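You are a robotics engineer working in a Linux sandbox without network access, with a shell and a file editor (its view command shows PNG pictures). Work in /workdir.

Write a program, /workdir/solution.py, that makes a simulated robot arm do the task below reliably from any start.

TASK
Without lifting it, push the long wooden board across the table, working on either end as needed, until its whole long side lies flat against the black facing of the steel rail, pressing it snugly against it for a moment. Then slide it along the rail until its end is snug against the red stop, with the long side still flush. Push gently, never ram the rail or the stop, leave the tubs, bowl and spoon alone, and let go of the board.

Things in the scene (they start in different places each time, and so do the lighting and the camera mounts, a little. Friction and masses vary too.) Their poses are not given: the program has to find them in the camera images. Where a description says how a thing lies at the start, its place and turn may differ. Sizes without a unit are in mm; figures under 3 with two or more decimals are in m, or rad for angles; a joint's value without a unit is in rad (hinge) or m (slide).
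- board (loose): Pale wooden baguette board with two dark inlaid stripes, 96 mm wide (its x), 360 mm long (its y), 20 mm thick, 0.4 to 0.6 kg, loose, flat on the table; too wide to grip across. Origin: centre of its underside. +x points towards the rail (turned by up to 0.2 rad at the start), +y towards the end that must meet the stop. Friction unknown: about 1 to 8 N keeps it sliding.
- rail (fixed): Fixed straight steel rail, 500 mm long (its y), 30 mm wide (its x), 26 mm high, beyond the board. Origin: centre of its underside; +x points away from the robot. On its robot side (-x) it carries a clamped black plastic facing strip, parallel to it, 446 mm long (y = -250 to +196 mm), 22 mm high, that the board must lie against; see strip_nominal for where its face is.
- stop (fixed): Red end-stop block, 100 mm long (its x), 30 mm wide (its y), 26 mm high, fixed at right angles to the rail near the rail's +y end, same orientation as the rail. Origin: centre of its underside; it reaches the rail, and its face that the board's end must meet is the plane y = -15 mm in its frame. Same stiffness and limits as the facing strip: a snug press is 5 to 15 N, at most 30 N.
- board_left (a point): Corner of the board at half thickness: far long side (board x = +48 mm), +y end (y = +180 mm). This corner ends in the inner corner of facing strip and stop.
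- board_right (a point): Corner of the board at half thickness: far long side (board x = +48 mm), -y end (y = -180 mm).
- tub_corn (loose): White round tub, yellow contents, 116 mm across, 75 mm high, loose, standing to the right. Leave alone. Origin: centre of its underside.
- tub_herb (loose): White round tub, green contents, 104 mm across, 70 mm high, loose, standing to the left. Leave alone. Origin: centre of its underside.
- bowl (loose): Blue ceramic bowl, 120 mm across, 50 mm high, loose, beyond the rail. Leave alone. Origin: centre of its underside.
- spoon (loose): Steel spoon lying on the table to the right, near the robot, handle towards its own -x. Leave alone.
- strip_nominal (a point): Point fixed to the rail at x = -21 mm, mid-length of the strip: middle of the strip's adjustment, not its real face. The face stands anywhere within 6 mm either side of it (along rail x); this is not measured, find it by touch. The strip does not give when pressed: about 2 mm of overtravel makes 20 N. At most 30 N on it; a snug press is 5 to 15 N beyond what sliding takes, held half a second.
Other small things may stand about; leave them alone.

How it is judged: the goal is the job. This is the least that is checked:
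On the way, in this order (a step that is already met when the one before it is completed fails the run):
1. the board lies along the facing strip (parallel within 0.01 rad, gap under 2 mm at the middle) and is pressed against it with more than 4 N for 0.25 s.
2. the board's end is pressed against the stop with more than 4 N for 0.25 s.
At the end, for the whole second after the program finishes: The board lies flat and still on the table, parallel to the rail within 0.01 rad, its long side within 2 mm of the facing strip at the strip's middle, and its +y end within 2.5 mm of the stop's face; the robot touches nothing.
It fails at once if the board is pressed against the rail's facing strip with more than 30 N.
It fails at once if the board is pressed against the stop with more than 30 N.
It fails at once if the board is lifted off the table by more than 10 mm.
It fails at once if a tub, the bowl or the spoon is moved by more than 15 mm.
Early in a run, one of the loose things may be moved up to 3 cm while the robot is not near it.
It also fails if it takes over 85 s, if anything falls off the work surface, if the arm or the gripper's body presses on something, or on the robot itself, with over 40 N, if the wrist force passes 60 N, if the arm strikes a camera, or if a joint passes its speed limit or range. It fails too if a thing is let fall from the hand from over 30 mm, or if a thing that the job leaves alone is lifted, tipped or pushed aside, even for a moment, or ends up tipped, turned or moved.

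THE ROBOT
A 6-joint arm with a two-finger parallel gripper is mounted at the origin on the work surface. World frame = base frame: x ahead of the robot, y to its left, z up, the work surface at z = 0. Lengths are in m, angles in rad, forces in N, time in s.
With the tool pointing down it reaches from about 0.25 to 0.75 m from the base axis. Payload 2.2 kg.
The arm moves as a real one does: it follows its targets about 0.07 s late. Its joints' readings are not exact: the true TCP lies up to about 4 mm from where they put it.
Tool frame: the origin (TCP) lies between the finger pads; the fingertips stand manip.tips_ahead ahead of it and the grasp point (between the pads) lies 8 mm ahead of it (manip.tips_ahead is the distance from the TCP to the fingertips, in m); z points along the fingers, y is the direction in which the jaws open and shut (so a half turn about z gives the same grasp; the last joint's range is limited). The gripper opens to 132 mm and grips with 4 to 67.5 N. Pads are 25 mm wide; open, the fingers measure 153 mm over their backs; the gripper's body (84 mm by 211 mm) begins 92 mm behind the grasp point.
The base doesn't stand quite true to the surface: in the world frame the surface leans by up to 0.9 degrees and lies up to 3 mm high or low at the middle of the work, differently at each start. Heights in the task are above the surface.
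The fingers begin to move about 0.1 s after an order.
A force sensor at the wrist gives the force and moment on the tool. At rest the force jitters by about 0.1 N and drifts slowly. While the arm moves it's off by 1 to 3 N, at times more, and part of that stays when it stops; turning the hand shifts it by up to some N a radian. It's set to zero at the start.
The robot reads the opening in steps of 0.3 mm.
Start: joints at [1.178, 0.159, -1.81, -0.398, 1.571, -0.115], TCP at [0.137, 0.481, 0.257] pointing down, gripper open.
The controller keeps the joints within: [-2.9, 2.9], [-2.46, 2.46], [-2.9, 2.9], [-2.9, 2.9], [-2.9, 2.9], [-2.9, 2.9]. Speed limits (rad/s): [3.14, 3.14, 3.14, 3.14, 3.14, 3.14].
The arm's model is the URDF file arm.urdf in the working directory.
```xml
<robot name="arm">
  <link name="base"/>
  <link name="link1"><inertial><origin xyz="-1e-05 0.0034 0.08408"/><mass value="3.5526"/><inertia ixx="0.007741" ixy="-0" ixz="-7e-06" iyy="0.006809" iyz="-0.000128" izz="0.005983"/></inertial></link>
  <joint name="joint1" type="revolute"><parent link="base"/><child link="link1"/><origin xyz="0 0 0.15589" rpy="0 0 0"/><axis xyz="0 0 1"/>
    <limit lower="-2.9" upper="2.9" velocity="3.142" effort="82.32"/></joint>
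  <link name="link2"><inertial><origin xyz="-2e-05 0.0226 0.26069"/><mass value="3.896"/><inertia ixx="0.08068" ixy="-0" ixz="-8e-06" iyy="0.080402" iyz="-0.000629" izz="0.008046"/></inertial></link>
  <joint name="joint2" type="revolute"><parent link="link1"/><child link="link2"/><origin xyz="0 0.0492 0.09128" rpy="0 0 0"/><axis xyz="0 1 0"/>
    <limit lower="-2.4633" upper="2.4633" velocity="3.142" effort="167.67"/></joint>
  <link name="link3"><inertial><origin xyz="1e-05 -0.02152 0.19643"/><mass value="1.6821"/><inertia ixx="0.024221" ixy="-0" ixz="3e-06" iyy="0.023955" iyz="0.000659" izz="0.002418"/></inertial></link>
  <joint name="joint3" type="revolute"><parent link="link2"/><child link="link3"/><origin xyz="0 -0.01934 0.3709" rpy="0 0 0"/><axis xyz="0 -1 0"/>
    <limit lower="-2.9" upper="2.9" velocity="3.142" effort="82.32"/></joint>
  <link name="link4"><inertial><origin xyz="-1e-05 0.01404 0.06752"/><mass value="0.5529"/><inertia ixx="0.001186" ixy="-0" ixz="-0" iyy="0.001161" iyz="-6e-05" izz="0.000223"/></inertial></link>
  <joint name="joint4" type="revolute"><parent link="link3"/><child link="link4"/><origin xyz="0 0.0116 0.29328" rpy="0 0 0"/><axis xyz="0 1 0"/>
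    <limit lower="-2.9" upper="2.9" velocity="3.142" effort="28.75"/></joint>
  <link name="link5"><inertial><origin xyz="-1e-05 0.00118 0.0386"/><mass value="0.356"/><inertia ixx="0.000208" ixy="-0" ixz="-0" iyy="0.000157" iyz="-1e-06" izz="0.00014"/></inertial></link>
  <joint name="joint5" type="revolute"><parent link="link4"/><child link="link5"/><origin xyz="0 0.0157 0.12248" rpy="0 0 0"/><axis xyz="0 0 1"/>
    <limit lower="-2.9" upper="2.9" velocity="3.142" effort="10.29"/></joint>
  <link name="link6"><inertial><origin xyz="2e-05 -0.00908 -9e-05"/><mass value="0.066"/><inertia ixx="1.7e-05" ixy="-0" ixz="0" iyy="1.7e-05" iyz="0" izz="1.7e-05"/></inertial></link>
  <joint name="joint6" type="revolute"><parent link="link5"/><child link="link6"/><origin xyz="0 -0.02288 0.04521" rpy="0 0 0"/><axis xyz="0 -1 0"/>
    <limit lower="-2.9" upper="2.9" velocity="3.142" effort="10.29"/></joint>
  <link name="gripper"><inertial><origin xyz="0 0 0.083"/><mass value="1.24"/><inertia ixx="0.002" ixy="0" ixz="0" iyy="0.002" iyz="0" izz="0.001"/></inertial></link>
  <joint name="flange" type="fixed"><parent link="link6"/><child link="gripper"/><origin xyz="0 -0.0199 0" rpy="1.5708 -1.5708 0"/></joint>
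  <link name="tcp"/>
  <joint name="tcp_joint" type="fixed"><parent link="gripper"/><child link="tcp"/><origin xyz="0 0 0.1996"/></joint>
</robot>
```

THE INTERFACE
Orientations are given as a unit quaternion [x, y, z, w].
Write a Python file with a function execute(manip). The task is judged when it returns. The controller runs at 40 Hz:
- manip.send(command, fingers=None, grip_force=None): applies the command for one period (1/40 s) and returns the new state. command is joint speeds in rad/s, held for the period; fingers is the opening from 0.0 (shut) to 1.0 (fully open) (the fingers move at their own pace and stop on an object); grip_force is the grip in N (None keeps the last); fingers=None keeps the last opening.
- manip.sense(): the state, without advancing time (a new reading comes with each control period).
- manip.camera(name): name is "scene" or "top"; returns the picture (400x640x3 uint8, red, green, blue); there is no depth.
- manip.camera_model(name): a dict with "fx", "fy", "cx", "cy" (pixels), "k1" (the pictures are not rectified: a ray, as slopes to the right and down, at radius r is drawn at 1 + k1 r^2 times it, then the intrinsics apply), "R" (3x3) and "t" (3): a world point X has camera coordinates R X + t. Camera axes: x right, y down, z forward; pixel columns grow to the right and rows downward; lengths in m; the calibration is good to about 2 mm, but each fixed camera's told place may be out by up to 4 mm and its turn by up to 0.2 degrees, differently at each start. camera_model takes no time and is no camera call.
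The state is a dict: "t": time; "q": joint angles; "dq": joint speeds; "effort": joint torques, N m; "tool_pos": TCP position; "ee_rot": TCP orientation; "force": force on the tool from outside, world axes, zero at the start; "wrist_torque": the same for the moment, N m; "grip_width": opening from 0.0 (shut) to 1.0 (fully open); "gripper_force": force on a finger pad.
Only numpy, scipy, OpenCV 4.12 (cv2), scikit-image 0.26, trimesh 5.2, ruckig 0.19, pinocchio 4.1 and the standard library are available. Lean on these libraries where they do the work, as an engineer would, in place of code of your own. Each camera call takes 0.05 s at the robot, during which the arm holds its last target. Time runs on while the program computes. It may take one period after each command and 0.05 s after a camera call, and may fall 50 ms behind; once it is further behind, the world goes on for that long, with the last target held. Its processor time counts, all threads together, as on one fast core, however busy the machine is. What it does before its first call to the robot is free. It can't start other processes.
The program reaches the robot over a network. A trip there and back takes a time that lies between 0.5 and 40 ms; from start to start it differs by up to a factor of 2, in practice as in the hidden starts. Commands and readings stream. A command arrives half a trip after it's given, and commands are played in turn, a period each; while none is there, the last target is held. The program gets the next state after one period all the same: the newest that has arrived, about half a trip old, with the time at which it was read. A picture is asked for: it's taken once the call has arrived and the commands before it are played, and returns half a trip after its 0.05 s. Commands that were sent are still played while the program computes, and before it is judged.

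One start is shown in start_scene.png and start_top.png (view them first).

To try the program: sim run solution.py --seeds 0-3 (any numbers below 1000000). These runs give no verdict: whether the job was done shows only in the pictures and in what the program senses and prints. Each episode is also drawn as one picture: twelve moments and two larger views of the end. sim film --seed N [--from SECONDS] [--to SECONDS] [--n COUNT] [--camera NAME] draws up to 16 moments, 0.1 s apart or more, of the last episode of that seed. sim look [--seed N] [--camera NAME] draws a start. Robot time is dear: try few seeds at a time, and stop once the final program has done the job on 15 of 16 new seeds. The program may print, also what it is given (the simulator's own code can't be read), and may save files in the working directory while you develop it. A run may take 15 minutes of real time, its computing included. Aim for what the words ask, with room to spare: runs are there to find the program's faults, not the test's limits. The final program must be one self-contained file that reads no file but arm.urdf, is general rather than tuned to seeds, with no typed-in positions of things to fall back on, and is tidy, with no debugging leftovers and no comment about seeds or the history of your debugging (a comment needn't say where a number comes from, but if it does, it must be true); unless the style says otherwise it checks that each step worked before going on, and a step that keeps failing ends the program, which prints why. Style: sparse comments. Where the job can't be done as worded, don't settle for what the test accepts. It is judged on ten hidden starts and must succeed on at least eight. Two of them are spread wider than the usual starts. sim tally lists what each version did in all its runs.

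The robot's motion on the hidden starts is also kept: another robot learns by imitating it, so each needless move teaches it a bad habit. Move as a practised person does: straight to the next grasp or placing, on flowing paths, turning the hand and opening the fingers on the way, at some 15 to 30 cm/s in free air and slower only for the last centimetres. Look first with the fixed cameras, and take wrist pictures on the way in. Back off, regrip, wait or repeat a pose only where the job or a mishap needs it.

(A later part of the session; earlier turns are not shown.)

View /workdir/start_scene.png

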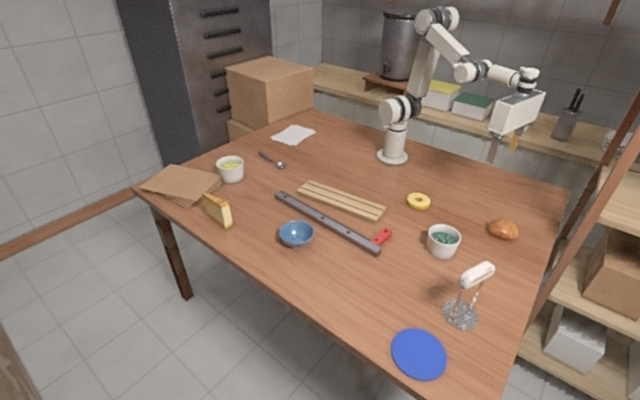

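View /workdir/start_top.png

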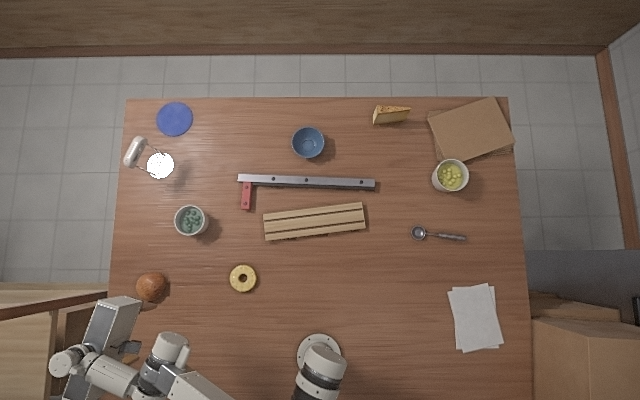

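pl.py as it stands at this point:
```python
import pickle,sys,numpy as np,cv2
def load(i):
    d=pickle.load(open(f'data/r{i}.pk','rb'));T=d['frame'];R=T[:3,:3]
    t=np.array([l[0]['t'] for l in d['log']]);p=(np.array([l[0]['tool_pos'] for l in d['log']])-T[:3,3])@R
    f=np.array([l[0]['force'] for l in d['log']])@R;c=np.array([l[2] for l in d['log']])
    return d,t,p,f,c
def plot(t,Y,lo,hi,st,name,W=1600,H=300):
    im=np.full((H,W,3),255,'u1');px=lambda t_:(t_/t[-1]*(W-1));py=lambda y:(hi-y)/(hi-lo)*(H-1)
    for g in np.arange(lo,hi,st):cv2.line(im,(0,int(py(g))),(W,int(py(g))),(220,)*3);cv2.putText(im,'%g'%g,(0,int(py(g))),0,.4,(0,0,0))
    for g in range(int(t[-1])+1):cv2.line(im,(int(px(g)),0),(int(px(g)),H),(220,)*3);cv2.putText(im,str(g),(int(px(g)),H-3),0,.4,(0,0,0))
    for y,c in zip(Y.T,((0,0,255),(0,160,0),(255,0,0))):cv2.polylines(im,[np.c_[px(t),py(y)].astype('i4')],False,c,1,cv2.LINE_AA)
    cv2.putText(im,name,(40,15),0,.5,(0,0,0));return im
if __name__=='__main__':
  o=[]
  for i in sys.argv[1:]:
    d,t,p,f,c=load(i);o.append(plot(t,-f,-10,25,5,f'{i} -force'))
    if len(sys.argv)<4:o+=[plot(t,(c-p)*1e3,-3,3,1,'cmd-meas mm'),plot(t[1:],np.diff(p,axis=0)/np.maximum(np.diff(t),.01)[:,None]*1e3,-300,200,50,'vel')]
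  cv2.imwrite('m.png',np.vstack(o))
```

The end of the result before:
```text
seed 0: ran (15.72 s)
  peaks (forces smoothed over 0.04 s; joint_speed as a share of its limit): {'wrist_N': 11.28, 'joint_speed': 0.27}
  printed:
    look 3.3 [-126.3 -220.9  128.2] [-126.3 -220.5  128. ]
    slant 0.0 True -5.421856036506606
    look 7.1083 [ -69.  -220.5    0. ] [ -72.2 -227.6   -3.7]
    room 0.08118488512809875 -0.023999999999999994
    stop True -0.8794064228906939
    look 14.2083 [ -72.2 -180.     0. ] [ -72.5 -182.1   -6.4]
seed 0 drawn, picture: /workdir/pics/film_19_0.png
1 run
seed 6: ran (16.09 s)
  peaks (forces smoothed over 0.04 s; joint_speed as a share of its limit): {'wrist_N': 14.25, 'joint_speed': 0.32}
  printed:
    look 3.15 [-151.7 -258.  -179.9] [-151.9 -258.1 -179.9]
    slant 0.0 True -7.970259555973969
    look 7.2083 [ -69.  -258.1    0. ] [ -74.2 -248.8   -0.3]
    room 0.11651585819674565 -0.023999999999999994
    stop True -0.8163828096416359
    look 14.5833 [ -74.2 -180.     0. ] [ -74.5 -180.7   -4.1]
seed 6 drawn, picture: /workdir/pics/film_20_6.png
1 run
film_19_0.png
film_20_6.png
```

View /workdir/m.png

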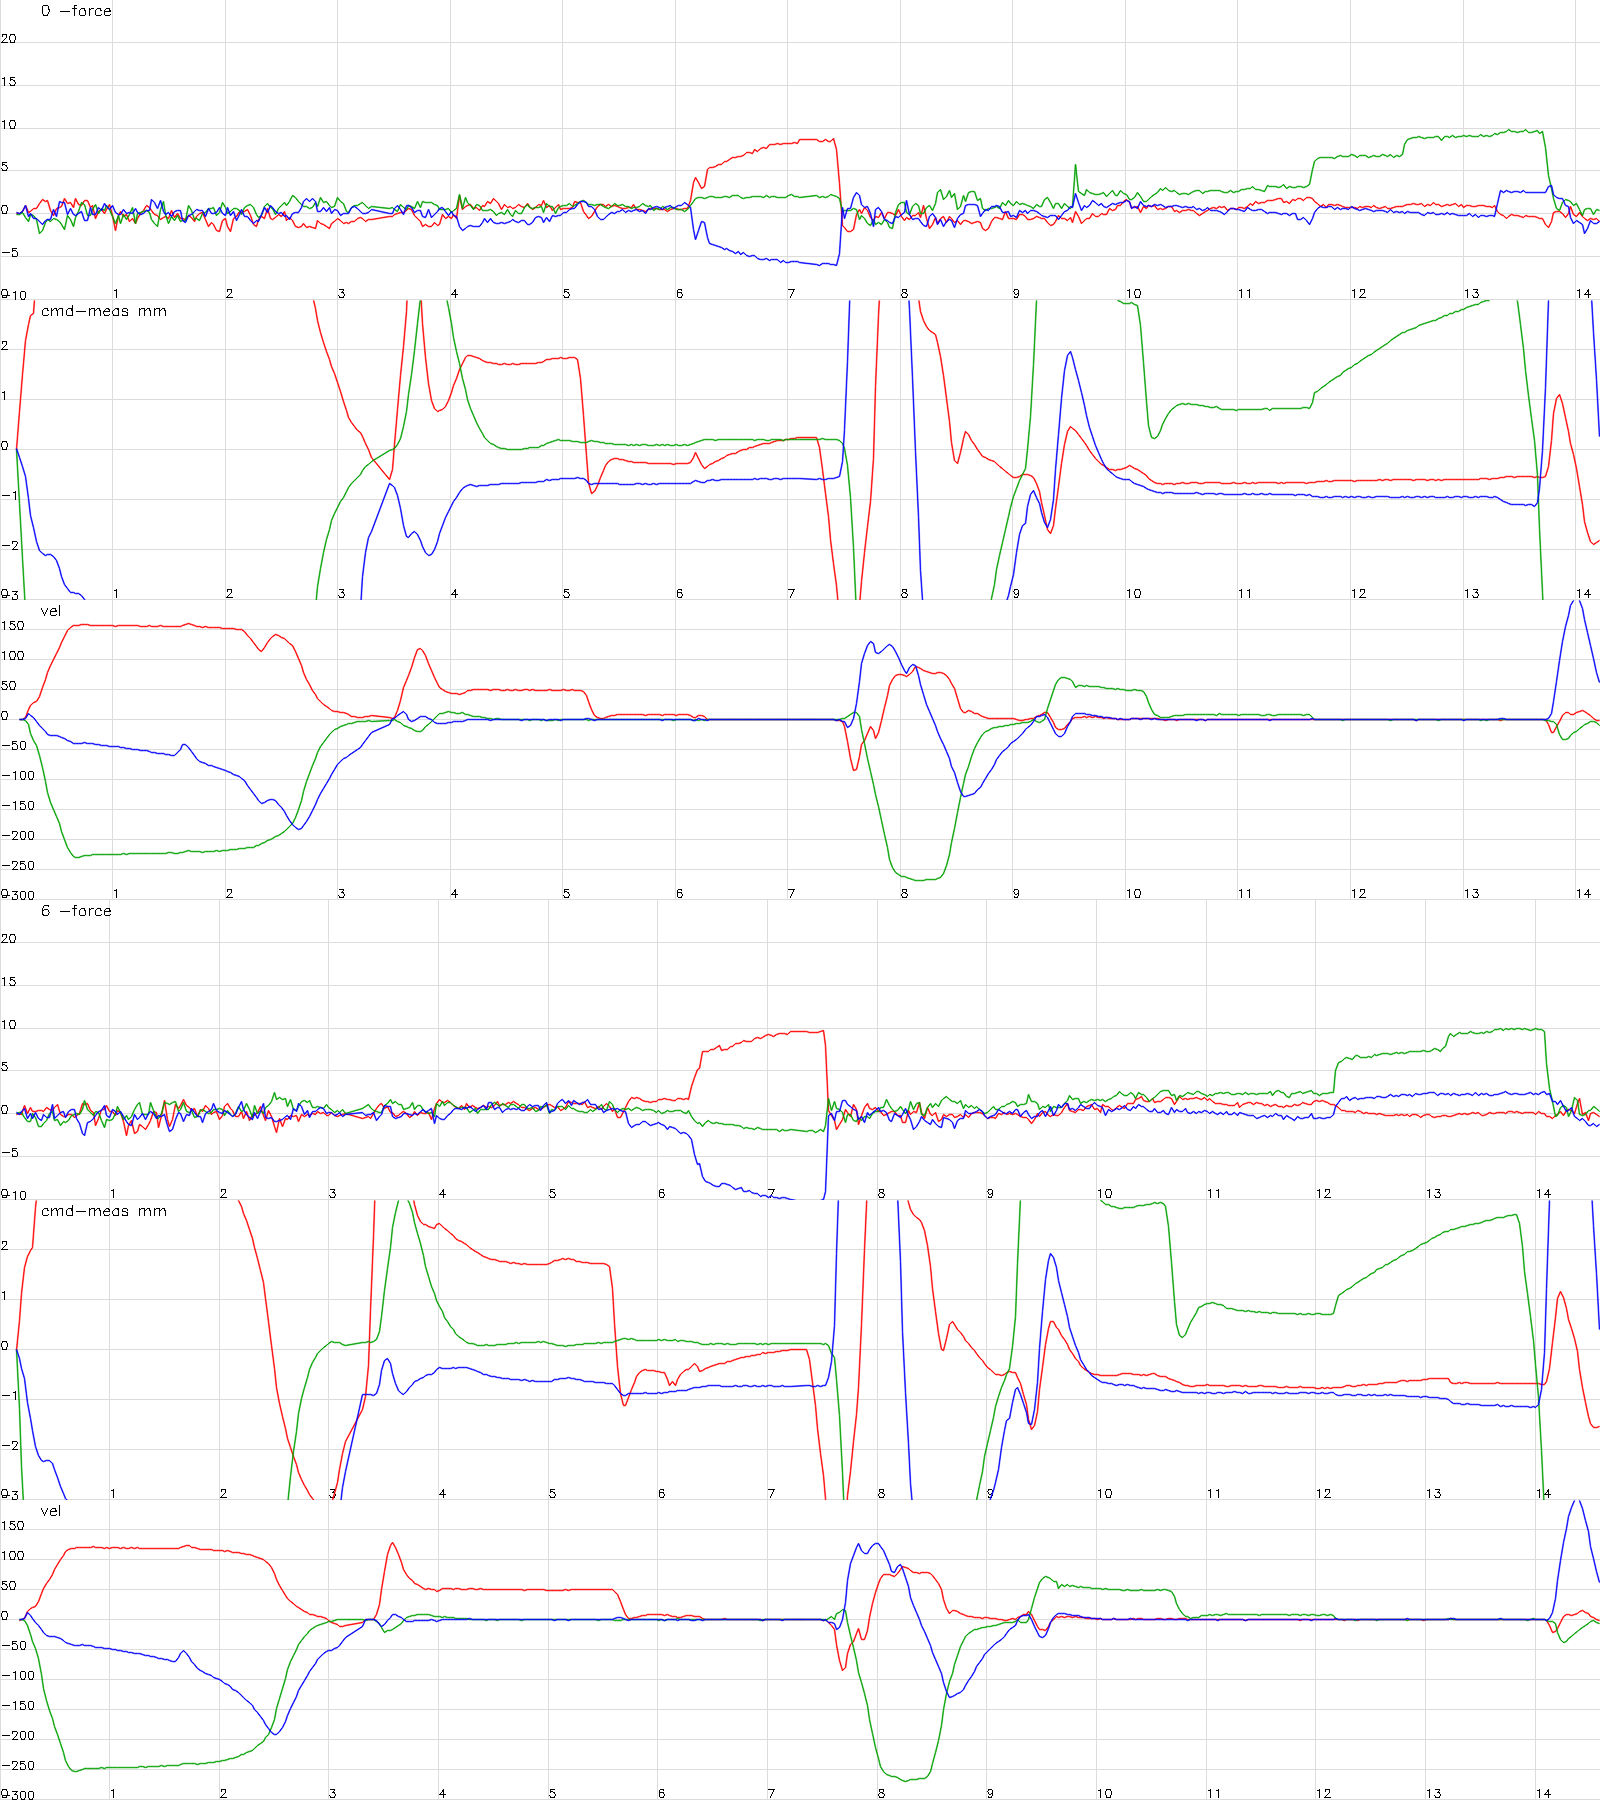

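View /workdir/pics/film_20_6.png

```bash
cd /workdir; sim film --seed 6 --from 7 --to 13 --n 2 --camera x; cat > z.py <<'E'
import pickle,cv2,numpy as np
d=pickle.load(open('data/r6.pk','rb'))
o=[cv2.resize(p[2][120:260,260:460] if p[1]=='scene' else p[2][130:270,220:420],None,fx=4,fy=4,interpolation=cv2.INTER_CUBIC) for p in d['pics'][2:]+[(0,'top',d['fin']['top'][0])]]
cv2.imwrite('m2.png',np.vstack([np.hstack(o[i:i+2]) for i in(0,2,4)])[...,::-1])
from pl import load
np.set_printoptions(precision=2,suppress=True,linewidth=200)
d,t,p,f,c=load(6)
for i in range(len(t)):
  if 5.4<t[i]<7.7 and i%2==0:print('%.2f'%t[i],p[i]*1e3,c[i]*1e3,f[i],d['log'][i][0]['wrist_torque'],(d['log'][i][0]['q']-d['log'][200][0]['q'])*1e3)
E
python3 z.py
```

View /workdir/m2.png

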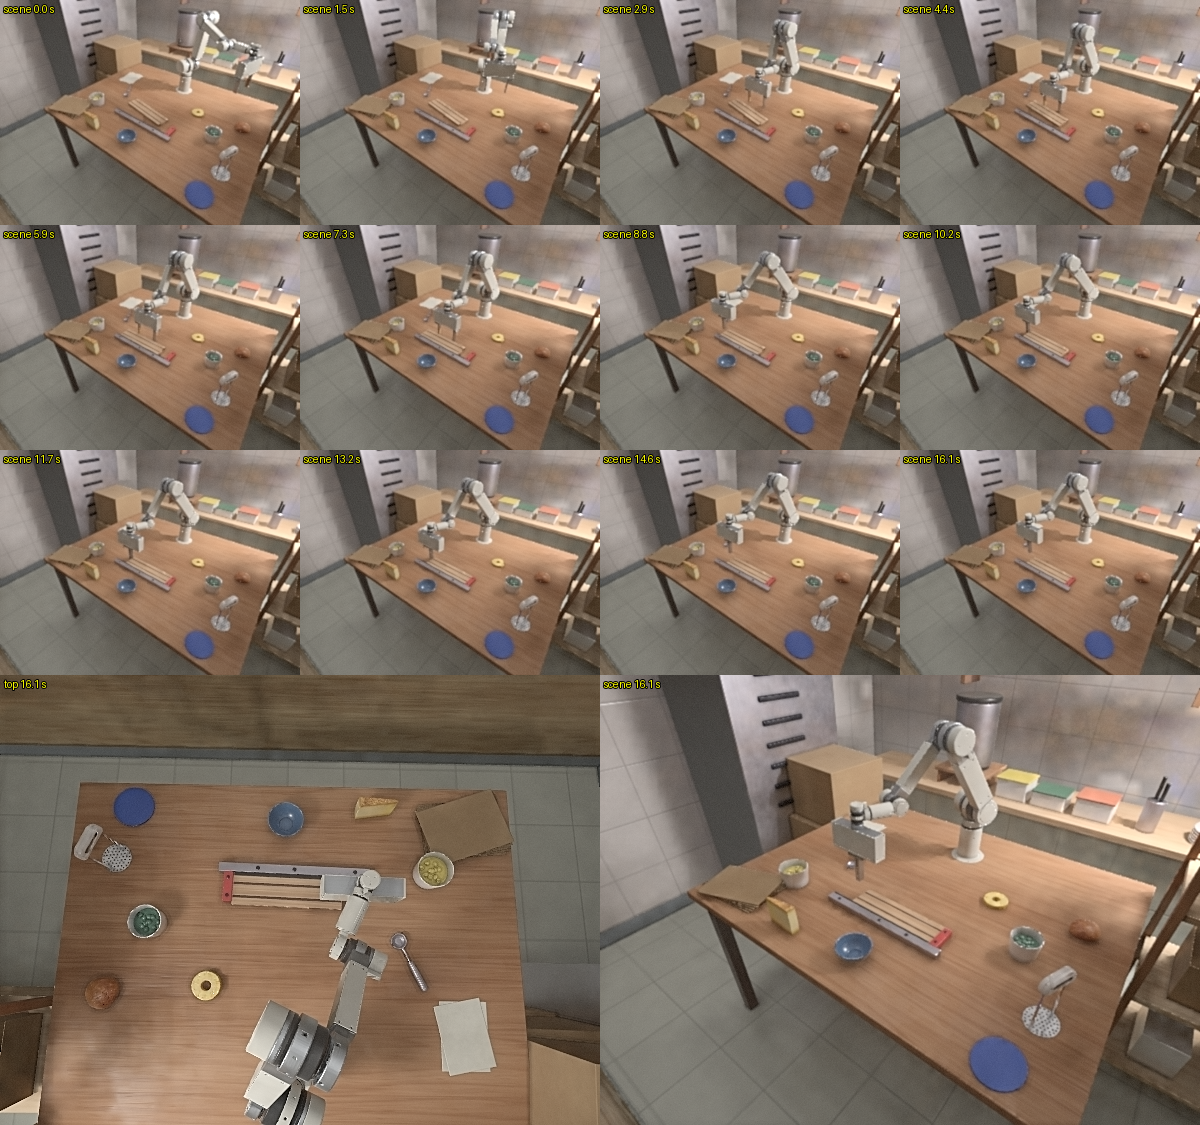

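```text
5.43 [-152.67 -249.67    9.66] [-150.95 -249.55    9.  ] [-0.57 -0.46 -1.07] [-0.02  0.26  0.02] [ 3.02  8.11 26.46 18.23 -0.03  3.07]
5.48 [-150.19 -249.68    9.66] [-148.46 -249.55    9.  ] [-0.48 -1.01 -0.61] [-0.03  0.26  0.02] [ 4.   10.88 35.29 24.29 -0.03  4.09]
5.53 [-147.68 -249.7     9.67] [-145.97 -249.55    9.  ] [-1.15 -0.39 -0.37] [-0.03  0.26  0.02] [ 4.93 13.68 44.17 30.33 -0.02  5.07]
5.58 [-145.19 -249.69    9.69] [-143.96 -249.55    9.  ] [-0.28 -1.11 -0.6 ] [-0.03  0.23  0.03] [ 5.92 16.49 52.98 36.26 -0.01  6.04]
5.63 [-142.97 -249.74    9.8 ] [-143.3  -249.55    9.  ] [ 0.42 -0.08 -0.55] [-0.02  0.15  0.03] [ 6.68 18.86 60.43 40.75 -0.    6.71]
5.68 [-141.78 -249.77    9.92] [-142.9  -249.55    9.  ] [-0.19 -0.54 -0.3 ] [-0.02  0.16  0.03] [ 7.09 20.04 64.11 42.57 -0.02  7.03]
5.73 [-141.55 -249.76    9.88] [-142.5  -249.55    9.  ] [-1.45 -0.62  1.11] [-0.06  0.35  0.02] [ 7.21 20.37 65.14 43.49 -0.06  7.22]
5.78 [-141.43 -249.75    9.89] [-142.1  -249.55    9.  ] [-1.78 -0.56  1.36] [-0.06  0.37  0.01] [ 7.26 20.44 65.74 44.25 -0.05  7.37]
5.83 [-141.24 -249.74    9.88] [-141.7  -249.55    9.  ] [-1.75 -0.62  1.28] [-0.06  0.37  0.02] [ 7.36 20.63 66.7  45.3  -0.06  7.52]
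5.88 [-140.9  -249.73    9.87] [-141.3  -249.55    9.  ] [-1.36 -0.44  0.95] [-0.06  0.35  0.02] [ 7.52 21.03 68.01 46.33 -0.05  7.69]
5.93 [-140.49 -249.73    9.88] [-140.9  -249.55    9.  ] [-1.32 -0.5   1.35] [-0.06  0.35  0.02] [ 7.67 21.49 69.49 47.36 -0.05  7.84]
5.98 [-140.06 -249.73    9.87] [-140.5  -249.55    9.  ] [-1.41 -0.18  1.17] [-0.04  0.36  0.02] [ 7.83 22.   70.99 48.33 -0.04  7.98]
6.03 [-139.64 -249.73    9.88] [-140.1  -249.55    9.  ] [-1.6   0.02  1.23] [-0.03  0.35  0.  ] [ 7.99 22.5  72.47 49.27 -0.06  8.13]
6.08 [-139.24 -249.74    9.86] [-139.85 -249.55    9.  ] [-1.59 -0.41  1.92] [-0.04  0.37  0.01] [ 8.13 23.01 73.93 50.25 -0.05  8.3 ]
6.13 [-138.94 -249.74    9.84] [-139.59 -249.55    9.  ] [-1.48 -0.22  1.68] [-0.04  0.36  0.02] [ 8.24 23.41 74.99 50.91 -0.06  8.38]
6.18 [-138.74 -249.72    9.82] [-139.33 -249.55    9.  ] [-1.79 -0.4   2.  ] [-0.03  0.39  0.02] [ 8.35 23.7  75.76 51.43 -0.05  8.46]
6.23 [-138.49 -249.73    9.83] [-138.93 -249.55    9.  ] [-1.69 -0.17  2.24] [-0.02  0.39  0.01] [ 8.43 23.98 76.68 52.09 -0.04  8.57]
6.28 [-138.14 -249.72    9.81] [-138.53 -249.55    9.  ] [-1.66 -0.31  2.55] [-0.02  0.41  0.01] [ 8.57 24.42 77.99 53.06 -0.03  8.74]
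6.33 [-137.86 -249.7     9.77] [-138.13 -249.55    9.  ] [-4.24  0.83  4.76] [-0.05  0.95 -0.26] [ 8.77 24.81 79.29 54.28 -0.12  9.49]
6.38 [-137.6  -249.68    9.77] [-138.04 -249.55    9.  ] [-5.23  1.1   5.87] [-0.1   1.15 -0.34] [ 8.92 25.07 80.36 55.27 -0.15  9.92]
6.43 [-137.58 -249.66    9.73] [-137.96 -249.55    9.  ] [-7.27  1.    7.99] [-0.22  1.59 -0.49] [ 9.03 25.15 80.74 55.88 -0.29 10.  ]
6.48 [-137.58 -249.67    9.73] [-137.91 -249.55    9.  ] [-7.45  1.06  8.18] [-0.23  1.65 -0.51] [ 9.01 25.15 80.82 56.05 -0.29  9.98]
6.53 [-137.56 -249.67    9.73] [-137.87 -249.55    9.  ] [-7.77  1.07  8.53] [-0.23  1.69 -0.53] [ 9.02 25.15 80.89 56.14 -0.3  10.02]
6.58 [-137.55 -249.67    9.74] [-137.82 -249.55    9.  ] [-7.38  1.13  8.14] [-0.21  1.63 -0.51] [ 9.02 25.13 80.98 56.29 -0.28 10.36]
6.63 [-137.53 -249.67    9.73] [-137.78 -249.55    9.  ] [-7.48  1.22  8.26] [-0.18  1.7  -0.52] [ 9.01 25.15 81.09 56.47 -0.25 10.47]
6.68 [-137.51 -249.66    9.74] [-137.74 -249.55    9.  ] [-7.86  1.32  8.66] [-0.18  1.76 -0.54] [ 9.03 25.14 81.2  56.6  -0.25 10.51]
6.73 [-137.53 -249.67    9.74] [-137.7  -249.55    9.  ] [-8.21  1.4   8.79] [-0.17  1.81 -0.55] [ 9.03 25.12 81.23 56.74 -0.29 10.56]
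6.78 [-137.52 -249.67    9.73] [-137.67 -249.55    9.  ] [-8.5   1.76  9.07] [-0.16  1.86 -0.58] [ 9.03 25.15 81.34 56.9  -0.28 10.63]
6.83 [-137.5  -249.67    9.73] [-137.64 -249.55    9.  ] [-8.48  1.72  8.96] [-0.16  1.89 -0.58] [ 9.02 25.14 81.41 57.02 -0.26 10.68]
6.88 [-137.5  -249.67    9.73] [-137.61 -249.55    9.  ] [-8.82  1.92  9.4 ] [-0.15  1.94 -0.59] [ 9.03 25.14 81.48 57.12 -0.27 10.72]
6.93 [-137.48 -249.68    9.74] [-137.58 -249.55    9.  ] [-8.82  1.73  9.72] [-0.15  1.97 -0.6 ] [ 9.03 25.12 81.55 57.24 -0.29 10.77]
6.98 [-137.48 -249.67    9.74] [-137.56 -249.55    9.  ] [-9.1   1.91  9.63] [-0.14  2.   -0.62] [ 9.04 25.13 81.59 57.32 -0.27 10.78]
7.03 [-137.49 -249.67    9.73] [-137.54 -249.55    9.  ] [-9.14  1.89  9.56] [-0.14  2.02 -0.62] [ 9.03 25.14 81.62 57.4  -0.27 10.84]
7.08 [-137.48 -249.68    9.73] [-137.52 -249.55    9.  ] [-9.3   1.85  9.78] [-0.14  2.05 -0.63] [ 9.03 25.13 81.69 57.51 -0.28 10.86]
7.13 [-137.48 -249.68    9.72] [-137.5  -249.55    9.  ] [-9.39  1.92  9.84] [-0.14  2.08 -0.64] [ 9.02 25.15 81.72 57.56 -0.28 10.87]
7.18 [-137.47 -249.68    9.74] [-137.49 -249.55    9.  ] [-9.3   2.01  9.94] [-0.13  2.09 -0.64] [ 9.03 25.12 81.75 57.61 -0.28 10.92]
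7.36 [-137.47 -249.67    9.73] [-137.47 -249.55    9.  ] [-9.64  2.14 10.38] [-0.13  2.13 -0.65] [ 9.04 25.13 81.83 57.75 -0.28 10.96]
7.41 [-137.46 -249.67    9.74] [-138.13 -249.55    9.  ] [-9.49  1.96 10.24] [-0.13  2.12 -0.65] [ 9.04 25.12 81.82 57.75 -0.27 10.93]
7.46 [-137.47 -249.68    9.73] [-139.06 -249.55    9.  ] [-9.48  2.11 10.18] [-0.14  2.12 -0.65] [ 9.03 25.13 81.81 57.74 -0.28 10.96]
7.51 [-137.47 -249.66    9.73] [-140.   -249.55    9.  ] [-9.76  2.07 10.11] [-0.14  2.13 -0.66] [ 9.06 25.13 81.82 57.75 -0.27 10.94]
7.56 [-137.62 -249.63    9.59] [-141.18 -249.56    9.04] [-0.34 -1.71  0.21] [-0.18  0.12 -0.03] [ 8.96 25.28 81.48 57.57 -0.07 10.66]
7.61 [-138.3  -249.49    9.34] [-143.74 -249.64    9.82] [ 0.82 -1.45  0.79] [-0.1  -0.09  0.01] [ 8.97 25.24 78.79 54.74 -0.04 10.64]
7.66 [-141.06 -248.94    8.56] [-146.58 -250.26   12.26] [ 1.24 -0.47 -0.27] [-0.07 -0.08  0.01] [ 8.98 23.72 70.65 50.46 -0.01  8.94]
refused: cameras: scene, top
```

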